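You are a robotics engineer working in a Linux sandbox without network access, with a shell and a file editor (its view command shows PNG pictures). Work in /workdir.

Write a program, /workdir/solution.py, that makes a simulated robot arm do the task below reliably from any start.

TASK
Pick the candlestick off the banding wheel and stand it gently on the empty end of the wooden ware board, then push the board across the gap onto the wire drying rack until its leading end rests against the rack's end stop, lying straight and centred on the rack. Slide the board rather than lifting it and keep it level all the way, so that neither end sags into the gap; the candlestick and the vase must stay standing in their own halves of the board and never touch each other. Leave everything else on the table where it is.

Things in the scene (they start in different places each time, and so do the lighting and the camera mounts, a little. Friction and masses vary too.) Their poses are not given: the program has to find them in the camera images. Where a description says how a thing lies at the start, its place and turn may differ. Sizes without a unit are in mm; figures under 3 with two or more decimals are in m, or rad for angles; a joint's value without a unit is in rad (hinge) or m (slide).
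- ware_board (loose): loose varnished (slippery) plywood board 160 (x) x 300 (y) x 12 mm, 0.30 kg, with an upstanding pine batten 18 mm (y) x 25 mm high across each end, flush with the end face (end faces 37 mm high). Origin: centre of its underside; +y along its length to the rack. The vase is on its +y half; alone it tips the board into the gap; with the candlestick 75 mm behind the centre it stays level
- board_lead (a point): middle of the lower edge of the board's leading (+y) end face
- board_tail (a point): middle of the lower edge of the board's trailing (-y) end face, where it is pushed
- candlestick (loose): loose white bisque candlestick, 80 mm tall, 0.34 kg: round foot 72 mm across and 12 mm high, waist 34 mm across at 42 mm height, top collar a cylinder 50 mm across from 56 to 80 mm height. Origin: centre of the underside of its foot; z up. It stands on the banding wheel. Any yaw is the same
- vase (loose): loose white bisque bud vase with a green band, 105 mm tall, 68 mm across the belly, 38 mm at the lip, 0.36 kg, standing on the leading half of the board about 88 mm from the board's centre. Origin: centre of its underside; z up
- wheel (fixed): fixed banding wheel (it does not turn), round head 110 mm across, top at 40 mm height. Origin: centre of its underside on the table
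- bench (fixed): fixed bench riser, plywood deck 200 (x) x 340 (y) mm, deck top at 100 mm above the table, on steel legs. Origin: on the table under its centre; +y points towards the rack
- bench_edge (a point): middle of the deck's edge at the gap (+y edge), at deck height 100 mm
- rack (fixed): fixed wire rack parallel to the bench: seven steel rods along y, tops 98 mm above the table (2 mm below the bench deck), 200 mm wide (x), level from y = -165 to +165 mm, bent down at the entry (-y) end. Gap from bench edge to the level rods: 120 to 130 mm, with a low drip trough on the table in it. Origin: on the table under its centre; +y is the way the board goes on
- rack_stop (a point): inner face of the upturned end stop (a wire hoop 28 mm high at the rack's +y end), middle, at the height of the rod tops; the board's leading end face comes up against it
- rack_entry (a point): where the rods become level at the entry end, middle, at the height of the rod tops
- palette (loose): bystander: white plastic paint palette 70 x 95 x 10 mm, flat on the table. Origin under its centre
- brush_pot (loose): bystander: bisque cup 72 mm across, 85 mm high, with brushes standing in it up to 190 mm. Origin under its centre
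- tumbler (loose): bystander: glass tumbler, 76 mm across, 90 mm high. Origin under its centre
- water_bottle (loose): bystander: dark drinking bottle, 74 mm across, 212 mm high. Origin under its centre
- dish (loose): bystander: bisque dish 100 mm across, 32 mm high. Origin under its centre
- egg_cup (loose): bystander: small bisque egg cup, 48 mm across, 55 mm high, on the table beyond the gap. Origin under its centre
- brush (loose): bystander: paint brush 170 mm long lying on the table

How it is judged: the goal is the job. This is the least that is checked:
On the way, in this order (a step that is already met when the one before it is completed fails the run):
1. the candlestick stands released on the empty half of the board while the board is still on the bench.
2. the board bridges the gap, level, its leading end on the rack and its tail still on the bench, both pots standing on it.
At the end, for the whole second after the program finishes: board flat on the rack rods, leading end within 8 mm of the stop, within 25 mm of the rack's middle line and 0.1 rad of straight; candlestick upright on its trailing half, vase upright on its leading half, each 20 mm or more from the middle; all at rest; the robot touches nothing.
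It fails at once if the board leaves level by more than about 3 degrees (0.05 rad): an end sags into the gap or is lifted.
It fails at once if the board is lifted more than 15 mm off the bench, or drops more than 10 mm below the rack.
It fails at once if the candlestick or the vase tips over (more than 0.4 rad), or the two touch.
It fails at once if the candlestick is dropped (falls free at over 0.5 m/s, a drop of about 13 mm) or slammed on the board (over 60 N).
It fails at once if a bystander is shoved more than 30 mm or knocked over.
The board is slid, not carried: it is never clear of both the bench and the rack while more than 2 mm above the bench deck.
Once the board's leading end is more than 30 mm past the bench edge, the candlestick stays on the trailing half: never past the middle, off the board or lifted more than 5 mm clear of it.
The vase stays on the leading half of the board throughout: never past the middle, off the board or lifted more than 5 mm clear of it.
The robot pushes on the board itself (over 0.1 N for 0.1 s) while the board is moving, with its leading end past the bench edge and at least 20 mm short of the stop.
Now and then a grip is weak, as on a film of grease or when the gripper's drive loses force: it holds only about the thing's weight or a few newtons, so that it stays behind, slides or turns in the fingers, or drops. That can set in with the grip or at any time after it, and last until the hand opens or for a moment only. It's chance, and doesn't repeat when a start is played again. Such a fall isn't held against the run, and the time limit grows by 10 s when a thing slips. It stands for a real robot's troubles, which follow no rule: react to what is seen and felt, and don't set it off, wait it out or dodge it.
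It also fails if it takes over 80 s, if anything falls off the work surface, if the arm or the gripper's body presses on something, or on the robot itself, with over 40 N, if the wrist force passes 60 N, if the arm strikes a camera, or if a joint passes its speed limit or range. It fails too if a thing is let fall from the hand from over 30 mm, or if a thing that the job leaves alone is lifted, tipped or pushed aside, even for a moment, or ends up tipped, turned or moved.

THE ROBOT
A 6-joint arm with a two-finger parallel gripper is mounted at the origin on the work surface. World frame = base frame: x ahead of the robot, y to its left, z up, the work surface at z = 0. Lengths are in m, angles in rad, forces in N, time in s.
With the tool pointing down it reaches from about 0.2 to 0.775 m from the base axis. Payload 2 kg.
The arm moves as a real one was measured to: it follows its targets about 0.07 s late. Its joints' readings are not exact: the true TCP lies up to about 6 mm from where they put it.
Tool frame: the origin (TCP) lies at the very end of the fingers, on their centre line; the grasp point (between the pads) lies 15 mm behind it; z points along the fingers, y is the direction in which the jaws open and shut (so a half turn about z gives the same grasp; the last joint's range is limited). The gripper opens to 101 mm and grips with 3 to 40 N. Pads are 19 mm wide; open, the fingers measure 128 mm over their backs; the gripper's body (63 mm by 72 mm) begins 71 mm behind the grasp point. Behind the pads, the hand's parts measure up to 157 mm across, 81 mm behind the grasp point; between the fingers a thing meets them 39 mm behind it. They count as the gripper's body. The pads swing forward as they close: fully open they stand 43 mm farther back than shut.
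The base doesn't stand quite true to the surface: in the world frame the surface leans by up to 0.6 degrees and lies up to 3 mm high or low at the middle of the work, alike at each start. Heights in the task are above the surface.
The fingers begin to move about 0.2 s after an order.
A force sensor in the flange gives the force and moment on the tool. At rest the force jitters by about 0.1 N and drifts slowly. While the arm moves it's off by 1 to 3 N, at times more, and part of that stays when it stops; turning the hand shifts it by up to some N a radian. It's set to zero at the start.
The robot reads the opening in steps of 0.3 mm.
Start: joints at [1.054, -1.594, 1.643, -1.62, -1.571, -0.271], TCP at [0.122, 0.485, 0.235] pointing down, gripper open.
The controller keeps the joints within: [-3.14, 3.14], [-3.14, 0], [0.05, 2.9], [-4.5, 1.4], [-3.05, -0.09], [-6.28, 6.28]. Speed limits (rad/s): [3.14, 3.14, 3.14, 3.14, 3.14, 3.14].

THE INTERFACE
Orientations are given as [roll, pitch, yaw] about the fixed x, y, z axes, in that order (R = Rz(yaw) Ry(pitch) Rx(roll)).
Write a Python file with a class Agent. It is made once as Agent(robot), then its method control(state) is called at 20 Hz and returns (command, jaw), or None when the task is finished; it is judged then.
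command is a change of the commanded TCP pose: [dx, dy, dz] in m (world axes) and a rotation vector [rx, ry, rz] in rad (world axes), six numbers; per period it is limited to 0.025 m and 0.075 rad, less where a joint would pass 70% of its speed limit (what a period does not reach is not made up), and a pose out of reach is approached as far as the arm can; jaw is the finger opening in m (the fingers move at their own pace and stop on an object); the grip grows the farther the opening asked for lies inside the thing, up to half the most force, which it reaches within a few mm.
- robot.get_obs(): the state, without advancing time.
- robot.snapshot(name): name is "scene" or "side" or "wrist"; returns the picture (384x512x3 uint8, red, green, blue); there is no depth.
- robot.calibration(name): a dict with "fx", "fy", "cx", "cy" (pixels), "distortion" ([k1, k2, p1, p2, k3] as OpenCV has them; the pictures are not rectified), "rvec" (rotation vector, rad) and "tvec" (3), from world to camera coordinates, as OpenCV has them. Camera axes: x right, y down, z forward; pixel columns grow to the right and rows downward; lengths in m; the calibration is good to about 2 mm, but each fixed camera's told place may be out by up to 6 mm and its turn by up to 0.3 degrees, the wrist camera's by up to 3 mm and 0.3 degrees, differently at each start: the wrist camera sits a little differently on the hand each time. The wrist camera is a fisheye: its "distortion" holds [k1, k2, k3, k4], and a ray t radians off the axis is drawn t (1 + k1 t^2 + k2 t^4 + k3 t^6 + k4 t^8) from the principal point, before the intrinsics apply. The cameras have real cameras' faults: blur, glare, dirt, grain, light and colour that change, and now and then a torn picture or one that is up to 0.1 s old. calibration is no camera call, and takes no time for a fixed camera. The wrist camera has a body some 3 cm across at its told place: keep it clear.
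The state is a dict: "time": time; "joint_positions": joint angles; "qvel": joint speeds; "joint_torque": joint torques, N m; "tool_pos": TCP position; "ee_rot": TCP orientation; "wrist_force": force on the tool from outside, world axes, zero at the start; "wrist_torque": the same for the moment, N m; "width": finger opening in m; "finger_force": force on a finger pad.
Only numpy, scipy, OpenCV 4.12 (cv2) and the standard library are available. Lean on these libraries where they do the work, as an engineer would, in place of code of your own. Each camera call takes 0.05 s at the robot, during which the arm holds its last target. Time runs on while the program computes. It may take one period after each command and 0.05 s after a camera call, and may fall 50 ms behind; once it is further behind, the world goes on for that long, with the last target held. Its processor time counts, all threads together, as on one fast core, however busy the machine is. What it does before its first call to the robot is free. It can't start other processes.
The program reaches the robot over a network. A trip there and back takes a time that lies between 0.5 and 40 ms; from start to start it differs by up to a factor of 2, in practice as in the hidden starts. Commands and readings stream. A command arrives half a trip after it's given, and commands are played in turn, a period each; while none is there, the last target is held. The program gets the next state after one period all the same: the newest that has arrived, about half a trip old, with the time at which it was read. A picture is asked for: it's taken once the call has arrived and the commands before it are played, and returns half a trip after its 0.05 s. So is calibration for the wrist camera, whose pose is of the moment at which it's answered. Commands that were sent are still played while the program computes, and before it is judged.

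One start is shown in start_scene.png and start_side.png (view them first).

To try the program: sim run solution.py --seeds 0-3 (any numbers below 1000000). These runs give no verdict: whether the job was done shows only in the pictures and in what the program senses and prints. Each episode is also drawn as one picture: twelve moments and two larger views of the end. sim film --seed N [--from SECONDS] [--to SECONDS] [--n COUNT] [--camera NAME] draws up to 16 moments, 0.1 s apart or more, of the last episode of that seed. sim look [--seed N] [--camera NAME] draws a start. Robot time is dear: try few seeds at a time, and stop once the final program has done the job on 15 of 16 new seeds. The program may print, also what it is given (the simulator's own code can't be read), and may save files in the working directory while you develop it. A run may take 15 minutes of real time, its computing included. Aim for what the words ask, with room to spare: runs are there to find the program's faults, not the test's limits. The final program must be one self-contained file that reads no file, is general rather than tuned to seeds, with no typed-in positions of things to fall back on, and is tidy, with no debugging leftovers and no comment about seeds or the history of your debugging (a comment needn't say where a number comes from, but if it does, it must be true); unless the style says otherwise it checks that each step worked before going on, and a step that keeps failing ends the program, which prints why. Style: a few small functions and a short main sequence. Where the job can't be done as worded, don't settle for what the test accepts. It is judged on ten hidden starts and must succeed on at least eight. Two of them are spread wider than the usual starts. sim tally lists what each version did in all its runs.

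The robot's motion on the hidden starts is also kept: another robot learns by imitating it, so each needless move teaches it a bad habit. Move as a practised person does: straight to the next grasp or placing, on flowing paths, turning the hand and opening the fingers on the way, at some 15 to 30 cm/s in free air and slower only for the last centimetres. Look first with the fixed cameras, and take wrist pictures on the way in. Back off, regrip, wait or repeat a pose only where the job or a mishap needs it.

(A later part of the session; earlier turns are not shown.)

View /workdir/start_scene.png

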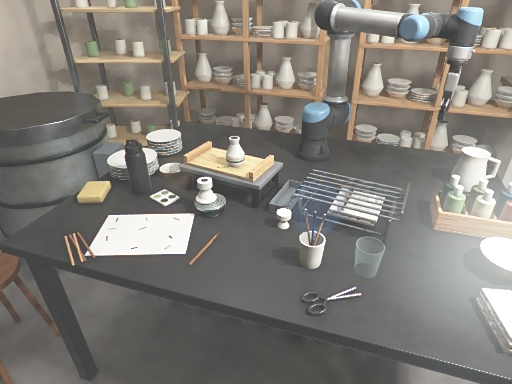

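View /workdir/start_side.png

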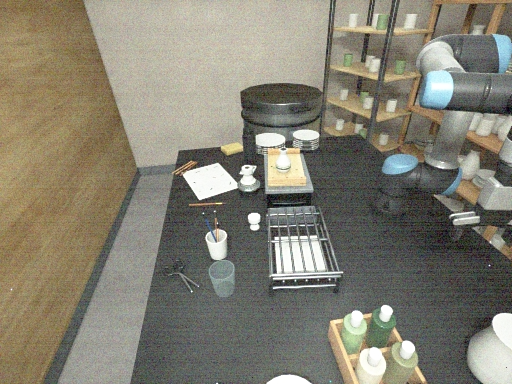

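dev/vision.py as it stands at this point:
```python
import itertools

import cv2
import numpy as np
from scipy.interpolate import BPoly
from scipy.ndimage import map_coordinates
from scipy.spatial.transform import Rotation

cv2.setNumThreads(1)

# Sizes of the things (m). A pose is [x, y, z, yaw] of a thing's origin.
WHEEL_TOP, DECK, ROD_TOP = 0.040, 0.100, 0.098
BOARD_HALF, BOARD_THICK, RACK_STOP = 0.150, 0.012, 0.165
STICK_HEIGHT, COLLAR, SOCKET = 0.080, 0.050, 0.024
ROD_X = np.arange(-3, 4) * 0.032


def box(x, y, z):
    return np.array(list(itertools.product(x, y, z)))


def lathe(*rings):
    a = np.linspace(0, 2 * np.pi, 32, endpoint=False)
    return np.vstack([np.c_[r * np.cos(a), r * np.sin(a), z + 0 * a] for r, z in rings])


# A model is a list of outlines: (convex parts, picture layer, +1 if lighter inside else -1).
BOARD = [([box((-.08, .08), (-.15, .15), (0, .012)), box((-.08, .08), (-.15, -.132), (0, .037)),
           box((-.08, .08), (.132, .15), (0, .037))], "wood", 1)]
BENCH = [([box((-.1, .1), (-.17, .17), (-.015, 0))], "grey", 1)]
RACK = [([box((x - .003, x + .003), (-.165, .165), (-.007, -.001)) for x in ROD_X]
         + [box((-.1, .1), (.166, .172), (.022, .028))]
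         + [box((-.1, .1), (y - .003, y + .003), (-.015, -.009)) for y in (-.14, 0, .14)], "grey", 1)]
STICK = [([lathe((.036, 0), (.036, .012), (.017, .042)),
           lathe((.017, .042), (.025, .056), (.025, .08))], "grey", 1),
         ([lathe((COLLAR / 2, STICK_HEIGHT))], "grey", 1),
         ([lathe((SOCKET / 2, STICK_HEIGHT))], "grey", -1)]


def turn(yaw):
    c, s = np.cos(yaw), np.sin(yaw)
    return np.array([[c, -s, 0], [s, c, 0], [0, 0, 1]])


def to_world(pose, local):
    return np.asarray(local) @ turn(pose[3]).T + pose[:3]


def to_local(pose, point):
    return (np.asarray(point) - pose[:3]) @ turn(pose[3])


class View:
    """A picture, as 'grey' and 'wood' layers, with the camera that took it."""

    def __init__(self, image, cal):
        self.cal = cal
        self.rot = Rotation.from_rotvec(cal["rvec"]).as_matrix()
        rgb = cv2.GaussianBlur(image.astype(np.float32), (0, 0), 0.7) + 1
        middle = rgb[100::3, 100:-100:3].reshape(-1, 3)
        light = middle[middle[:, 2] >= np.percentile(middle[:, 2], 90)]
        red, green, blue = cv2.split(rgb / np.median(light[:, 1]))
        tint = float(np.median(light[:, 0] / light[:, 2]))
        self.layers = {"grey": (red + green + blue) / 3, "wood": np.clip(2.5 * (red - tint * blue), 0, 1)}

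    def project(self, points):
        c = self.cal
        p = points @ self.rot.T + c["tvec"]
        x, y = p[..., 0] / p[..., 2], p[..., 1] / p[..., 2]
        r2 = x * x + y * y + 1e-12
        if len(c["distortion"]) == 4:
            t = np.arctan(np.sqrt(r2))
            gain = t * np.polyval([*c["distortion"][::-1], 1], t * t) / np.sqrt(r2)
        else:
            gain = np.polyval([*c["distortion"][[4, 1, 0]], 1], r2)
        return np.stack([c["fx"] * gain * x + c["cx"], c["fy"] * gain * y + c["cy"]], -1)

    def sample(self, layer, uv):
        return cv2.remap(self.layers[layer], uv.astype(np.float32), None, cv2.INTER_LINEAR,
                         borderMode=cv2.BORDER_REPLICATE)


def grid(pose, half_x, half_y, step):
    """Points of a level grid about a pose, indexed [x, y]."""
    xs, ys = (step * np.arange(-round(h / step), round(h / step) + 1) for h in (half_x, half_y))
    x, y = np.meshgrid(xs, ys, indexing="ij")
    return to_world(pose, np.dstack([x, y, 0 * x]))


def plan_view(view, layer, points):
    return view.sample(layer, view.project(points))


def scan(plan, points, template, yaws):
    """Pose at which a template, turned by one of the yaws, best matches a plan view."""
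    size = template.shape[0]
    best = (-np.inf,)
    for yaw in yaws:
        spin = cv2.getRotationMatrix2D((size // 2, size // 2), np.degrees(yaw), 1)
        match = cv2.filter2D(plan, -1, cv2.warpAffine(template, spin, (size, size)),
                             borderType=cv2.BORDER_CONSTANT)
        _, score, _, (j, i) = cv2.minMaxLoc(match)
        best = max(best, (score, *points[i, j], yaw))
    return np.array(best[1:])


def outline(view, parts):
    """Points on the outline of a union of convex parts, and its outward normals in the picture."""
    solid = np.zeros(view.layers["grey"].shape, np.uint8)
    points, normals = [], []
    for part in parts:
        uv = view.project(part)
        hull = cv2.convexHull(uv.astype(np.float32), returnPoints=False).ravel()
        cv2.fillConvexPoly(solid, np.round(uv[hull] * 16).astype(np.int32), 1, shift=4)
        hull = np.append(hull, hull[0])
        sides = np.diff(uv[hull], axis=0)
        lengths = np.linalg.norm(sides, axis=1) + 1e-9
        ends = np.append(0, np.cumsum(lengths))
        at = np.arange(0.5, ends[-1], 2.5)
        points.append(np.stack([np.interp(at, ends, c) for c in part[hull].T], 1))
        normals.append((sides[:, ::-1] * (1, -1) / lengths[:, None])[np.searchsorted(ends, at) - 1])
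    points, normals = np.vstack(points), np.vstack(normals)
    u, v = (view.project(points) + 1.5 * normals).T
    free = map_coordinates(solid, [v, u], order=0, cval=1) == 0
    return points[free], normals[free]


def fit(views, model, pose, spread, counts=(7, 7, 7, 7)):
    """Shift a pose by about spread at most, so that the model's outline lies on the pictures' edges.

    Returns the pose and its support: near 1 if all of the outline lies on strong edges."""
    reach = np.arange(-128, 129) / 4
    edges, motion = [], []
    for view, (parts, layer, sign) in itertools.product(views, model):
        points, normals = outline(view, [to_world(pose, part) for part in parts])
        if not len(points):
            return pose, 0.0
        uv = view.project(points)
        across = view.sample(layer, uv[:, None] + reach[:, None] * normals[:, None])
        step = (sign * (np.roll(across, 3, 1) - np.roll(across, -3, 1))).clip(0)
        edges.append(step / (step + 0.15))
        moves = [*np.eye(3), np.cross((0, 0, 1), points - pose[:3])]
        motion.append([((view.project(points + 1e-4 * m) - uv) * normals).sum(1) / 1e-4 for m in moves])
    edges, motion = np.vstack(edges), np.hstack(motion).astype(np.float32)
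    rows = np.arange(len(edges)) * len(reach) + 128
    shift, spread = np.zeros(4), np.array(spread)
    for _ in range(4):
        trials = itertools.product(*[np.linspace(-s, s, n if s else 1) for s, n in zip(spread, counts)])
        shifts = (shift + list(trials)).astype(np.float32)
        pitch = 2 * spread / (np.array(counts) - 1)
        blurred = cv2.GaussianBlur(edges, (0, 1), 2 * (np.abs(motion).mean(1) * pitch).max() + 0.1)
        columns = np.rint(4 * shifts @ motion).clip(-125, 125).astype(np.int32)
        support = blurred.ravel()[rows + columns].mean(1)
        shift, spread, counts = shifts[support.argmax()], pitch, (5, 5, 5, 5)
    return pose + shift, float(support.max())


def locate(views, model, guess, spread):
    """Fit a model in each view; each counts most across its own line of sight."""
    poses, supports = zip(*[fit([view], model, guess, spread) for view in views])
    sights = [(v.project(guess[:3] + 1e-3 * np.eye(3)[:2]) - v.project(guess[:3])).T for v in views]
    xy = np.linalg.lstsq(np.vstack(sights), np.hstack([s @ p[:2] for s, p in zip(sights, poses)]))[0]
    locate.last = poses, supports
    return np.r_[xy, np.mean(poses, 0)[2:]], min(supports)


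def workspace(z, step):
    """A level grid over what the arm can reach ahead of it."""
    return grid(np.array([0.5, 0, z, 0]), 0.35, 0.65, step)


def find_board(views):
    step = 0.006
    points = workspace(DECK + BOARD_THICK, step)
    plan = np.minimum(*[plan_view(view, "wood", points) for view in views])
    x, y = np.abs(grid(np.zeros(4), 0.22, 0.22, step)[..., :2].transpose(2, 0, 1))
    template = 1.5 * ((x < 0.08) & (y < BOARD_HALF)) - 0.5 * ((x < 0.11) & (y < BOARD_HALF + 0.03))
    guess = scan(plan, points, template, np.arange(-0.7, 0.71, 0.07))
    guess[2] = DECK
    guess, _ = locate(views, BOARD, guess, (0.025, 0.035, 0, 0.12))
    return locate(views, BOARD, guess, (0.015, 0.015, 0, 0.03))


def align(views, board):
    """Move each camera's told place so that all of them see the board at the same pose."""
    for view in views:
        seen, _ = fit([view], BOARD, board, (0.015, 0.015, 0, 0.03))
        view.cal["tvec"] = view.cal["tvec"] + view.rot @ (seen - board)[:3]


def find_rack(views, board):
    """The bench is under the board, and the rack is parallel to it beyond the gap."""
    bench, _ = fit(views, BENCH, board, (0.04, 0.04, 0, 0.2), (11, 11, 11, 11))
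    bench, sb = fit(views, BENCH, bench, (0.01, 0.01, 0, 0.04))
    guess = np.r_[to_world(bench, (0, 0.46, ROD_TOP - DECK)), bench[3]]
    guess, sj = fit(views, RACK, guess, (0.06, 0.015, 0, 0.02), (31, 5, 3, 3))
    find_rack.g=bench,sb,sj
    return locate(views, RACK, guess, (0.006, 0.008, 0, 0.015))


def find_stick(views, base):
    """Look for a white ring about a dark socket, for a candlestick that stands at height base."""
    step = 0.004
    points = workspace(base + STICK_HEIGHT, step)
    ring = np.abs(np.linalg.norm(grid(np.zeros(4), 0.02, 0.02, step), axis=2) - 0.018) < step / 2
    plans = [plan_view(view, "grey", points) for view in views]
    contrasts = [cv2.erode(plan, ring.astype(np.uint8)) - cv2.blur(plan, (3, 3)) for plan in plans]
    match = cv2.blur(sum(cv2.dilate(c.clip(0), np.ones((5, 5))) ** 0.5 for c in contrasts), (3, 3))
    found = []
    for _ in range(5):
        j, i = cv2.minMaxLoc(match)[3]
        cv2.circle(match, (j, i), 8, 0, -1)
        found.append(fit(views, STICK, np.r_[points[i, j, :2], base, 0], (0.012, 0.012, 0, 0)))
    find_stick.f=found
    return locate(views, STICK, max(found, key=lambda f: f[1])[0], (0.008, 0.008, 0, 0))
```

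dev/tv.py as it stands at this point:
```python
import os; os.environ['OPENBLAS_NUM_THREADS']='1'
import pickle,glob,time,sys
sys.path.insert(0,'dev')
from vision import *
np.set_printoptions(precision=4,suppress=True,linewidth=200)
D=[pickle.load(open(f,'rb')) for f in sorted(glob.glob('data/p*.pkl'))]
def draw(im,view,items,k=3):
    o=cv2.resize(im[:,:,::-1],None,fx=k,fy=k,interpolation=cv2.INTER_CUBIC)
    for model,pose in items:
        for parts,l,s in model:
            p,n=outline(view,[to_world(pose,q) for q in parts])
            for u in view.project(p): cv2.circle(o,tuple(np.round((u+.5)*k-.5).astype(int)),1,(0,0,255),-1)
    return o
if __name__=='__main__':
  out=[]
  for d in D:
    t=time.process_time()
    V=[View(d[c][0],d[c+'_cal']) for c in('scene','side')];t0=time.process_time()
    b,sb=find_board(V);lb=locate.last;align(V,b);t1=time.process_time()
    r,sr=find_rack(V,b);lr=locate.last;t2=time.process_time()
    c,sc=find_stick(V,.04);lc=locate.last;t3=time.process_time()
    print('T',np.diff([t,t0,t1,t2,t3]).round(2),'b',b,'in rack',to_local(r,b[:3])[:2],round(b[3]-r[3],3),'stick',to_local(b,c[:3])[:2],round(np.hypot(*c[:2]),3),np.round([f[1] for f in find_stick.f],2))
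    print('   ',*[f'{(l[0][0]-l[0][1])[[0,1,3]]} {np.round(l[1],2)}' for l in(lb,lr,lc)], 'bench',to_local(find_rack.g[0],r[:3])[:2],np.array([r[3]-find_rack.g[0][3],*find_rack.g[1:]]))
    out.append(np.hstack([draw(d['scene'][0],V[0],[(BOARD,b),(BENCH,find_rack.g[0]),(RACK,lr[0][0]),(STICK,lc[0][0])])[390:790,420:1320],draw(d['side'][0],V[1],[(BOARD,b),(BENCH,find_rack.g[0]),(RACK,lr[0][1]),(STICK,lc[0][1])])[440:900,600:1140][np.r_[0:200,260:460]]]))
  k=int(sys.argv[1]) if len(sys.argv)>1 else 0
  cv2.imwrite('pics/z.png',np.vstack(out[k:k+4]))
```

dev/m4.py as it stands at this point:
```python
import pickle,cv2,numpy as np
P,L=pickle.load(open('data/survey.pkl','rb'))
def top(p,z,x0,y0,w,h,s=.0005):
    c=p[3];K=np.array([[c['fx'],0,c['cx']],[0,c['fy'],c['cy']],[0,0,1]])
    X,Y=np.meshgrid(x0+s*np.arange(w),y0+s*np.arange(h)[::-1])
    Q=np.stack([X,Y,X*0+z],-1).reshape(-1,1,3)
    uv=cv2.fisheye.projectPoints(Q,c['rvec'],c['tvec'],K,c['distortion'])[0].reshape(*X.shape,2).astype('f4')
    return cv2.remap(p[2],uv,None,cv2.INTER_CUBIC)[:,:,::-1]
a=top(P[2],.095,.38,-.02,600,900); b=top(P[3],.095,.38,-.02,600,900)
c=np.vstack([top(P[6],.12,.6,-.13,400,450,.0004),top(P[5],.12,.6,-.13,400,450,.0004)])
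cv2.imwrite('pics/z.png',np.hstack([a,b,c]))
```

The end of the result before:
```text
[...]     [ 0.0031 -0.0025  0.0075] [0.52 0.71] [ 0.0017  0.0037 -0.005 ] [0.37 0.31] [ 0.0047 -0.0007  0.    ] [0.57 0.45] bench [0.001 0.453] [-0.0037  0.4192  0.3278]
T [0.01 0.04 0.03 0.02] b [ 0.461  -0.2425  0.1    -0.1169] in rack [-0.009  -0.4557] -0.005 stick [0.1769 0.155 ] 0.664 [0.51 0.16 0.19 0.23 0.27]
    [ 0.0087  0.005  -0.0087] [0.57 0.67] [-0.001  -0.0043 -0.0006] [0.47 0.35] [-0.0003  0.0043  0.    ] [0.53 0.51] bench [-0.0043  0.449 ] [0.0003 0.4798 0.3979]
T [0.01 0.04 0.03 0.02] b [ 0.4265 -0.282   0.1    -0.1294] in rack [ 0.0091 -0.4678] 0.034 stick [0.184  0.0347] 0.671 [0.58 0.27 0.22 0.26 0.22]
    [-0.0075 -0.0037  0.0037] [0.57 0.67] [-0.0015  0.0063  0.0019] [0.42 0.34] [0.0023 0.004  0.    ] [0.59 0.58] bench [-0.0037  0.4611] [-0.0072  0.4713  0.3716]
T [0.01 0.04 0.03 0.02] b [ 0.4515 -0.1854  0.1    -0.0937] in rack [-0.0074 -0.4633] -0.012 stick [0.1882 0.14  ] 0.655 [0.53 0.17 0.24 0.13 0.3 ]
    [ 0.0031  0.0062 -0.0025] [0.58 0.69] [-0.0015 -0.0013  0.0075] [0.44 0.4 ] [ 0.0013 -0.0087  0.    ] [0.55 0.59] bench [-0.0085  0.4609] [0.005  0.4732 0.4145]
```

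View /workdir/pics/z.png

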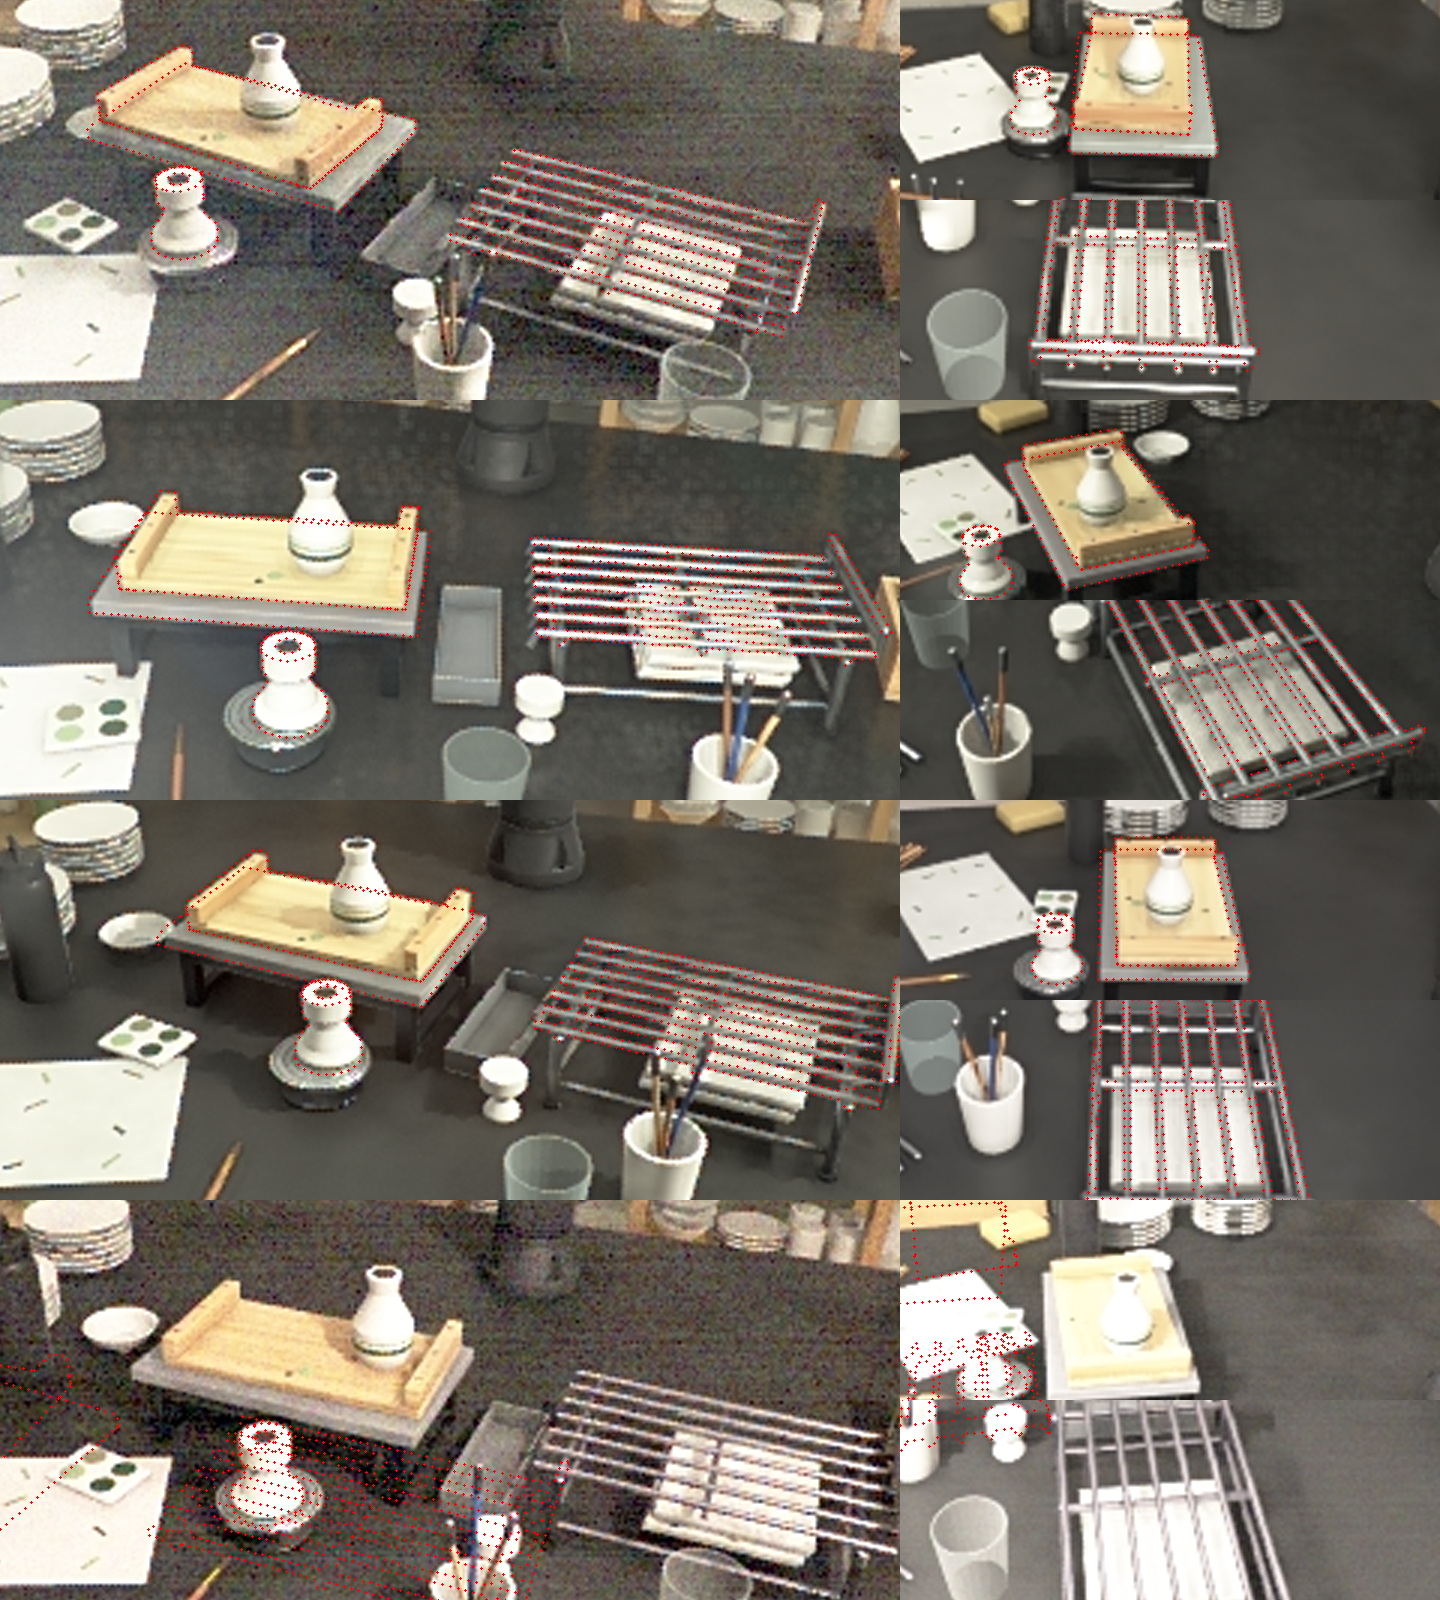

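```bash
cd /workdir; cat > dev/t2.py <<'E'
import sys; sys.path.insert(0,'dev')
from tv import *
o=[]
for k in (3,9,7,4):
    d=D[k];V=[View(d[c][0],d[c+'_cal']) for c in('scene','side')]
    p=workspace(.112,.003)
    a=[plan_view(v,'wood',p) for v in V]
    o.append(np.hstack(a+[np.minimum(*a)]))
cv2.imwrite('pics/z2.png',np.vstack(o)*255)
print(D[3]['side'][0][160:190:4,262:300:4].tolist())
E
python dev/t2.py; python dev/tv.py 6 >/dev/null
```

View /workdir/pics/z2.png

View /workdir/pics/z.png

```text
[[[91, 87, 85], [108, 103, 97], [100, 100, 91], [148, 140, 133], [190, 186, 175], [210, 198, 188], [88, 83, 79], [98, 95, 89], [107, 101, 95], [102, 100, 91]], [[90, 77, 68], [93, 77, 63], [88, 79, 57], [125, 116, 97], [255, 255, 251], [255, 255, 249], [255, 255, 255], [100, 97, 89], [105, 100, 95], [103, 99, 93]], [[255, 255, 219], [255, 253, 216], [253, 250, 212], [253, 250, 212], [254, 248, 200], [253, 243, 194], [255, 255, 253], [161, 156, 155], [104, 101, 95], [106, 102, 96]], [[247, 236, 185], [255, 245, 198], [255, 248, 211], [124, 115, 104], [194, 191, 183], [255, 253, 221], [227, 219, 210], [77, 71, 66], [98, 95, 90], [104, 100, 94]], [[255, 253, 222], [255, 254, 227], [253, 250, 224], [255, 255, 255], [237, 231, 215], [255, 254, 227], [250, 243, 221], [129, 125, 119], [75, 70, 67], [85, 79, 73]], [[255, 253, 222], [255, 253, 224], [255, 255, 249], [255, 255, 255], [255, 255, 254], [255, 253, 225], [255, 253, 221], [206, 200, 193], [74, 72, 66], [81, 78, 70]], [[255, 252, 220], [254, 252, 227], [255, 255, 255], [255, 255, 255], [255, 255, 255], [253, 248, 234], [245, 223, 170], [165, 154, 136], [73, 66, 60], [75, 71, 68]], [[253, 251, 218], [254, 252, 229], [255, 255, 255], [255, 255, 255], [255, 255, 255], [255, 253, 240], [245, 221, 166], [252, 233, 194], [89, 86, 83], [69, 65, 62]]]
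[ WARN:0@0.364] global loadsave.cpp:1063 imwrite_ Unsupported depth image for selected encoder is fallbacked to CV_8U.
```

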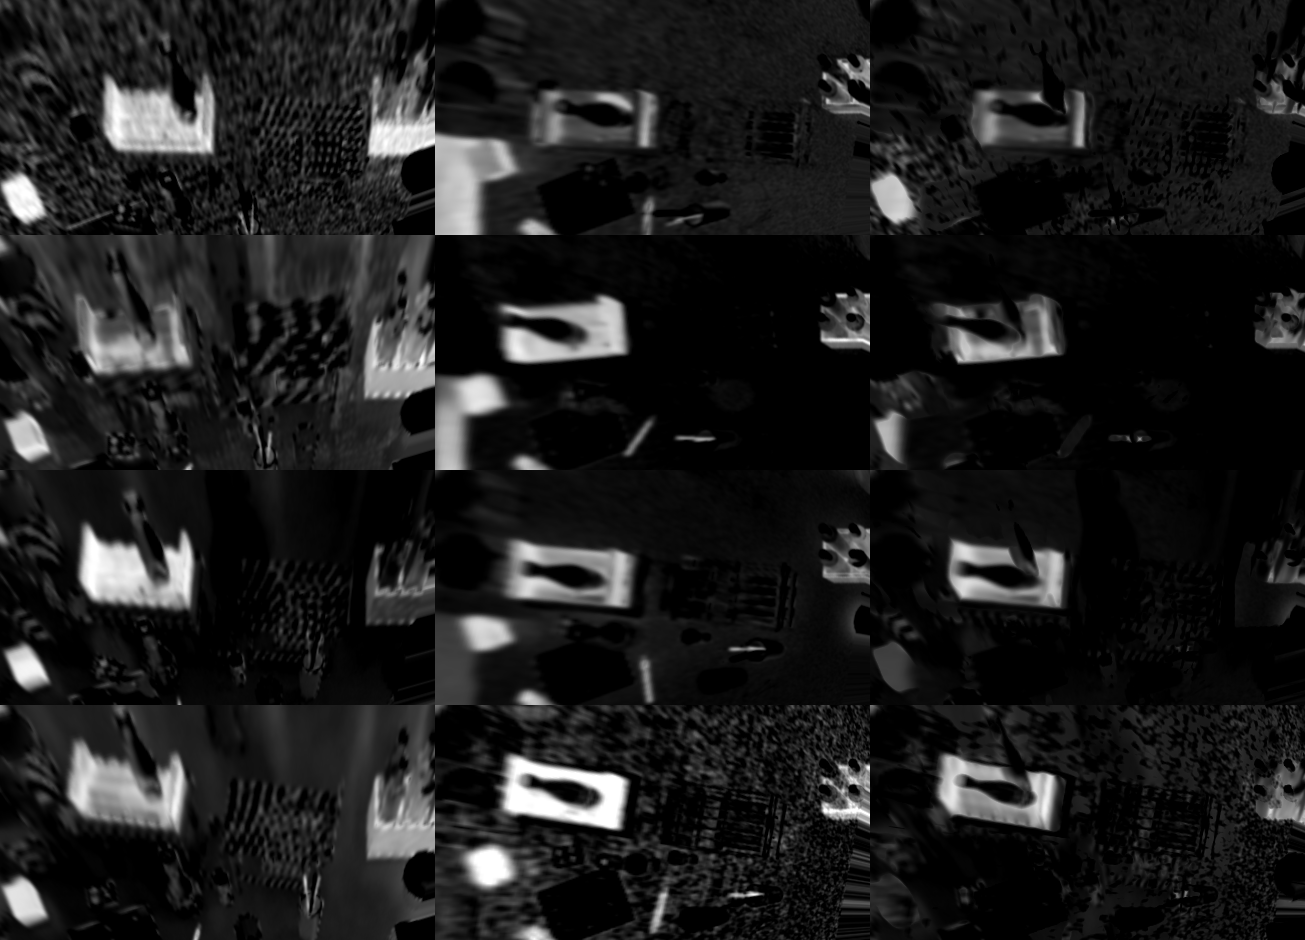

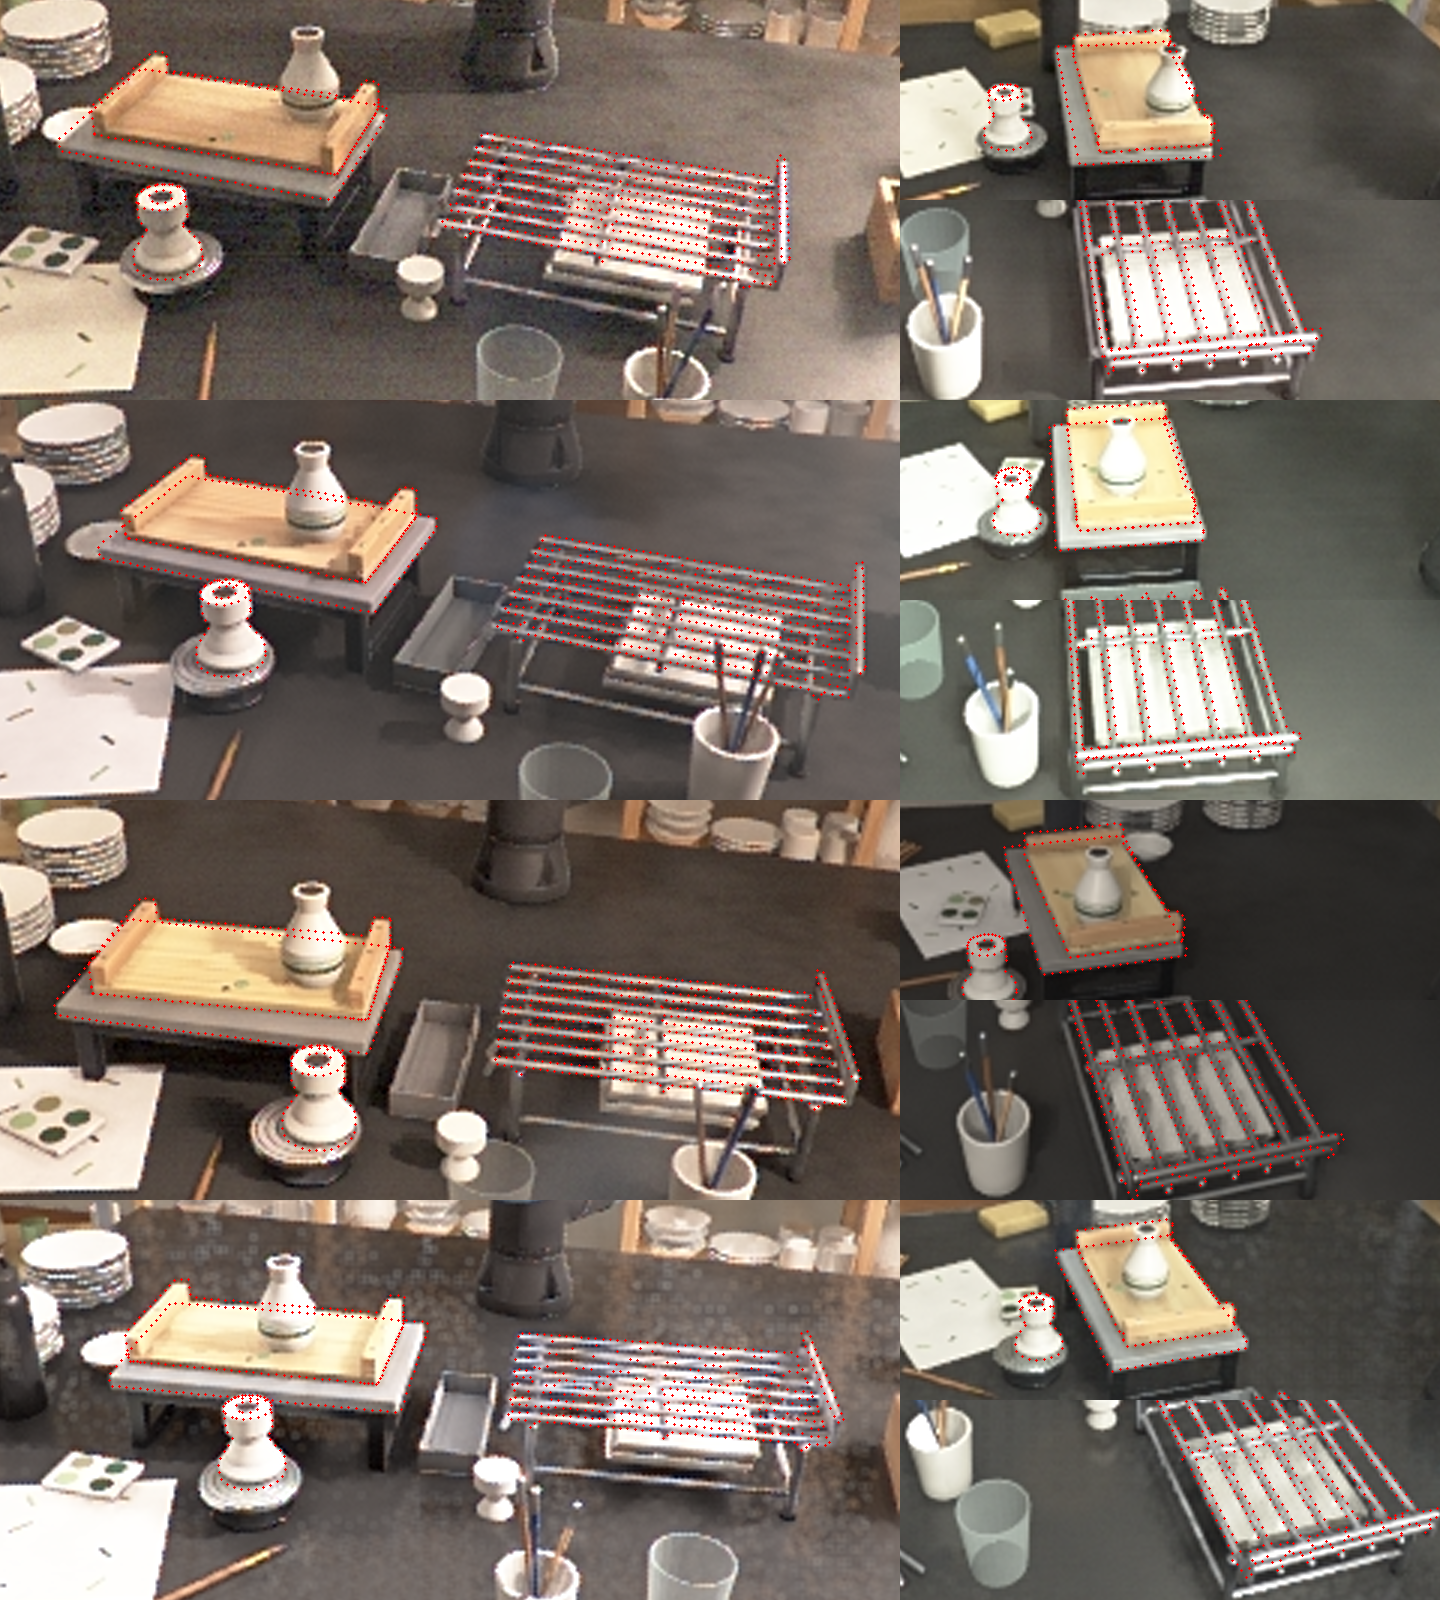

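```bash
cd /workdir; python - <<'E'
s=open('dev/vision.py').read()
s=s.replace('''        tint = float(np.median(light[:, 0] / light[:, 2]))
        self.layers = {"grey": (red + green + blue) / 3, "wood": np.clip(2.5 * (red - tint * blue), 0, 1)}''','''        tint = float(np.median((light[:, 0] + light[:, 1]) / light[:, 2]))
        self.layers = {"grey": (red + green + blue) / 3,
                       "wood": np.clip(1.5 * (red + green - tint * blue), 0, 1)}''')
a=s.index('def scan');b=s.index('def outline')
s=s[:a]+'''def peaks(match, count, radius):
    """Indices of the highest peaks of a map that lie at least radius cells apart."""
    for _ in range(count):
        j, i = cv2.minMaxLoc(match)[3]
        cv2.circle(match, (j, i), radius, float(match.min()), -1)
        yield i, j


'''+s[b:]
a=s.index('def find_board');b=s.index('def align')
s=s[:a]+'''def best_fit(views, model, guesses, spread):
    f=[fit(views, model, guess, spread) for guess in guesses]
    best_fit.f=[x[1] for x in f]
    return max(f, key=lambda found: found[1])[0]


def find_board(views):
    """Look for a wood-coloured rectangle at the height of the bench."""
    step, yaws = 0.008, np.arange(-0.7, 0.71, 0.1)
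    points = workspace(DECK + BOARD_THICK, step)
    plan = sum(plan_view(view, "wood", points) for view in views)
    matches = []
    for yaw in yaws:
        x, y, _ = np.abs(grid(np.zeros(4), 0.22, 0.22, step) @ turn(yaw)).transpose(2, 0, 1)
        inner, outer = (x < 0.08) & (y < BOARD_HALF), (x < 0.11) & (y < BOARD_HALF + 0.04)
        matches.append(cv2.filter2D(plan, -1, inner / inner.sum() - outer / outer.sum()))
    yaw = yaws[np.argmax(matches, 0)]
    guesses = [np.r_[points[i][:2], DECK, yaw[i]] for i in peaks(np.max(matches, 0), 3, 12)]
    guess = best_fit(views, BOARD, guesses, (0.03, 0.04, 0, 0.15))
    return locate(views, BOARD, guess, (0.018, 0.018, 0, 0.05))


'''+s[b:]
a=s.index('    found = []\n')
s=s[:a]+'''    guesses = [np.r_[points[i][:2], base, 0] for i in peaks(match, 5, 8)]
    return locate(views, STICK, best_fit(views, STICK, guesses, (0.012, 0.012, 0, 0)), (0.008, 0.008, 0, 0))


def find_vase(views, board):
    guess = np.r_[to_world(board, (0, 0.088, BOARD_THICK)), 0]
    return fit(views, VASE, guess, (0.055, 0.035, 0, 0), (21, 15, 3, 3))
'''
s=s.replace('''

def turn(''','''VASE = [([lathe((.024, 0), (.034, .025), (.033, .045), (.015, .085)),
          lathe((.015, .085), (.019, .105))], "grey", 1),
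        ([lathe((.024, 0), (.034, .025), (.033, .045), (.015, .085))], "wood", -1),
        ([lathe((.014, .105))], "grey", -1)]


def turn(''',1)
open('dev/vision.py','w').write(s)
s=open('dev/tv.py').read()
s=s.replace("lb=locate.last;","lb=locate.last;fb=best_fit.f;").replace("np.round([f[1] for f in find_stick.f],2)","np.round(fb,2),np.round(best_fit.f,2),'vase',to_local(b,v[:3])[:2],round(sv,2)").replace("    print('T'","    v,sv=find_vase(V,b)\n    print('T'").replace("(BOARD,b),","(BOARD,b),(VASE,v),")
open('dev/tv.py','w').write(s)
E
python dev/tv.py 3 | grep ^T; cat > dev/t2.py <<'E'
import sys; sys.path.insert(0,'dev')
from tv import *
o=[];prof=[]
for d in D:
    V=[View(d[c][0],d[c+'_cal']) for c in('scene','side')]
    b,_=find_board(V);align(V,b);r,_=find_rack(V,b)
    p=grid(b+(0,0,-.1,0),.3,.45,.002); V[0].layers['c']=np.mean(d['scene'],0).astype('u1')[:,:,::-1].copy()
    a=plan_view(V[0],'c',p)[100:,:300].copy()
    for i in range(0,200,50):
        for j in range(25,300,50): cv2.circle(a,(j,i),1,(0,0,255),-1)
    o.append(a)
    rs=locate.last[0][1]
    zs=np.arange(-.02,.045,.002);P=to_world(rs,np.dstack(np.broadcast_arrays(np.linspace(-.08,.08,40)[None],.169,zs[:,None])))
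    prof.append(plan_view(V[1],'grey',P).mean(1))
print(np.c_[zs,np.mean(prof,0)].T.round(3))
cv2.imwrite('pics/z2.png',np.vstack([np.hstack(o[i:i+5]) for i in (0,4,9)]))
P,L=pickle.load(open('data/survey.pkl','rb'))
V=[View(p[2],p[3]) for p in P[:2]];b,_=find_board(V);align(V,b);r,_=find_rack(V,b);c,_=find_stick(V,.04);print(b,r,c)
for p in P[2:]:
    v=View(p[2],p[3]);t=time.process_time()
    m,g,sp=(RACK,r,(.01,.015,.012,.02)) if 'rack' in p[0] else (BOARD,b,(.012,.012,.012,.02)) if p[0]=='board' else (STICK,c,(.015,.015,.015,0))
    f,s=fit([v],m,g,sp);t=time.process_time()-t;f2,s2=fit([v],m,f,np.array(sp)/3);print(p[0],f-g,round(s,2),f2-g,round(s2,2),round(t,3))
E
python dev/t2.py
```

View /workdir/pics/z2.png

View /workdir/pics/z.png

```text
T [0.01 0.04 0.05 0.03] b [ 0.4658 -0.2563  0.1    -0.2104] in rack [ 0.0034 -0.4754] -0.048 stick [0.1578 0.0355] 0.677 [0.52 0.24 0.21] [0.49 0.18 0.25 0.15 0.26] vase [-0.0105  0.0417] 0.26
T [0.01 0.04 0.04 0.03] b [ 0.528  -0.1755  0.1     0.1625] in rack [-0.0019 -0.4472] -0.003 stick [0.188  0.0505] 0.712 [0.56 0.14 0.15] [0.53 0.18 0.19 0.31 0.19] vase [0.0156 0.0512] 0.25
T [0.01 0.04 0.04 0.03] b [ 0.4469 -0.1672  0.1    -0.1302] in rack [-0.0038 -0.4514] 0.008 stick [0.1662 0.0793] 0.632 [0.57 0.24 0.16] [0.56 0.21 0.16 0.24 0.17] vase [0.0098 0.0452] 0.25
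T [0.01 0.04 0.04 0.03] b [ 0.5049 -0.1641  0.1    -0.0302] in rack [ 0.0049 -0.4455] 0.047 stick [0.192  0.0259] 0.712 [0.25 0.5  0.16] [0.43 0.19 0.27 0.2  0.25] vase [-0.0039  0.0804] 0.34
T [0.01 0.04 0.04 0.03] b [ 0.4148 -0.2556  0.1    -0.1542] in rack [-0.0034 -0.4391] -0.011 stick [0.1831 0.1432] 0.634 [0.57 0.25 0.25] [0.52 0.25 0.19 0.22 0.25] vase [-0.0062  0.0649] 0.37
T [0.01 0.05 0.04 0.04] b [ 0.5121 -0.2872  0.1     0.0865] in rack [ 0.0027 -0.454 ] 0.056 stick [0.1858 0.1397] 0.698 [0.58 0.22 0.24] [0.48 0.19 0.12 0.24 0.26] vase [-0.0047  0.0652] 0.36
T [0.01 0.04 0.04 0.03] b [ 0.4481 -0.2556  0.1    -0.0031] in rack [-0.0315 -0.4473] 0.015 stick [0.2031 0.0008] 0.699 [0.32 0.48 0.19] [0.51 0.19 0.25 0.18 0.23] vase [-0.0295  0.081 ] 0.28
T [0.01 0.06 0.05 0.03] b [ 0.4625 -0.2304  0.1    -0.0937] in rack [-0.0079 -0.4631] -0.009 stick [0.1718 0.0333] 0.671 [0.56 0.24 0.21] [0.46 0.21 0.22 0.16 0.22] vase [0.0062 0.0591] 0.31
T [0.01 0.04 0.04 0.03] b [ 0.5458 -0.2107  0.1     0.1438] in rack [-0.0197 -0.4501] 0.03 stick [0.187 0.121] 0.716 [0.54 0.17 0.34] [0.55 0.24 0.12 0.1  0.14] vase [0.0232 0.0802] 0.36
T [0.01 0.05 0.04 0.03] b [ 0.4408 -0.2419  0.1     0.0885] in rack [-0.0151 -0.463 ] -0.019 stick [0.1846 0.0306] 0.652 [0.4  0.15 0.17] [0.53 0.13 0.2  0.3  0.19] vase [0.0247 0.0469] 0.17
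T [0.01 0.05 0.04 0.04] b [ 0.4957 -0.2449  0.1    -0.0635] in rack [-0.0001 -0.4449] 0.051 stick [0.1793 0.114 ] 0.697 [0.58 0.19 0.17] [0.51 0.14 0.12 0.23 0.27] vase [0.0057 0.0527] 0.29
T [0.01 0.06 0.04 0.03] b [ 0.4607 -0.2419  0.1    -0.1188] in rack [-0.0089 -0.4551] -0.007 stick [0.1764 0.1551] 0.663 [0.58 0.21 0.1 ] [0.51 0.15 0.19 0.23 0.28] vase [-0.006   0.0741] 0.4
T [0.01 0.05 0.05 0.03] b [ 0.4266 -0.2807  0.1    -0.1354] in rack [ 0.0079 -0.4685] 0.026 stick [0.1839 0.0363] 0.67 [0.57 0.21 0.12] [0.58 0.26 0.26 0.21 0.23] vase [-0.0078  0.0535] 0.33
T [0.01 0.05 0.04 0.03] b [ 0.4516 -0.1851  0.1    -0.0937] in rack [-0.0074 -0.4624] -0.011 stick [0.1886 0.14  ] 0.656 [0.6  0.13 0.19] [0.53 0.17 0.14 0.24 0.18] vase [0.0205 0.046 ] 0.19
[[-0.02  -0.018 -0.016 -0.014 -0.012 -0.01  -0.008 -0.006 -0.004 -0.002 -0.     0.002  0.004  0.006  0.008  0.01   0.012  0.014  0.016  0.018  0.02   0.022  0.024  0.026  0.028  0.03   0.032  0.034
   0.036  0.038  0.04   0.042  0.044]
 [ 0.496  0.445  0.405  0.377  0.362  0.36   0.367  0.379  0.399  0.434  0.497  0.59   0.702  0.8    0.849  0.838  0.786  0.741  0.744  0.8    0.883  0.951  0.956  0.904  0.831  0.758  0.705  0.678
   0.669  0.679  0.701  0.723  0.741]]
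[ 0.5458 -0.2107  0.1     0.1438] [0.5154 0.2376 0.098  0.1141] [ 0.714  -0.0638  0.04    0.    ]
rack [-0.0038 -0.0012 -0.0055  0.0017] 0.31 [-0.0038 -0.001  -0.0053  0.0011] 0.31 0.113
rack2 [-0.0063 -0.0019 -0.0055  0.0083] 0.4 [-0.0065 -0.0021 -0.0052  0.0083] 0.43 0.055
board [-0.0065 -0.006  -0.013   0.0067] 0.33 [-0.0072 -0.0055 -0.012   0.0056] 0.34 0.015
cand [-0.0037 -0.0044 -0.0156  0.    ] 0.47 [-0.0054 -0.005  -0.0104  0.    ] 0.6 0.007
cand2 [-0.0025 -0.0037 -0.0169  0.    ] 0.46 [-0.0052 -0.0052 -0.0104  0.    ] 0.6 0.009
w0.09 [-0.0037 -0.0037 -0.0163  0.    ] 0.49 [-0.0052 -0.0048 -0.0113  0.    ] 0.6 0.006
w0.08 [-0.0037 -0.0037 -0.0163  0.    ] 0.49 [-0.0052 -0.0048 -0.0113  0.    ] 0.6 0.006
w0.05 [-0.0037 -0.0037 -0.0163  0.    ] 0.49 [-0.0052 -0.0048 -0.0113  0.    ] 0.6 0.006
w0.00 [-0.0037 -0.0037 -0.0163  0.    ] 0.49 [-0.0052 -0.0048 -0.0113  0.    ] 0.6 0.007
```

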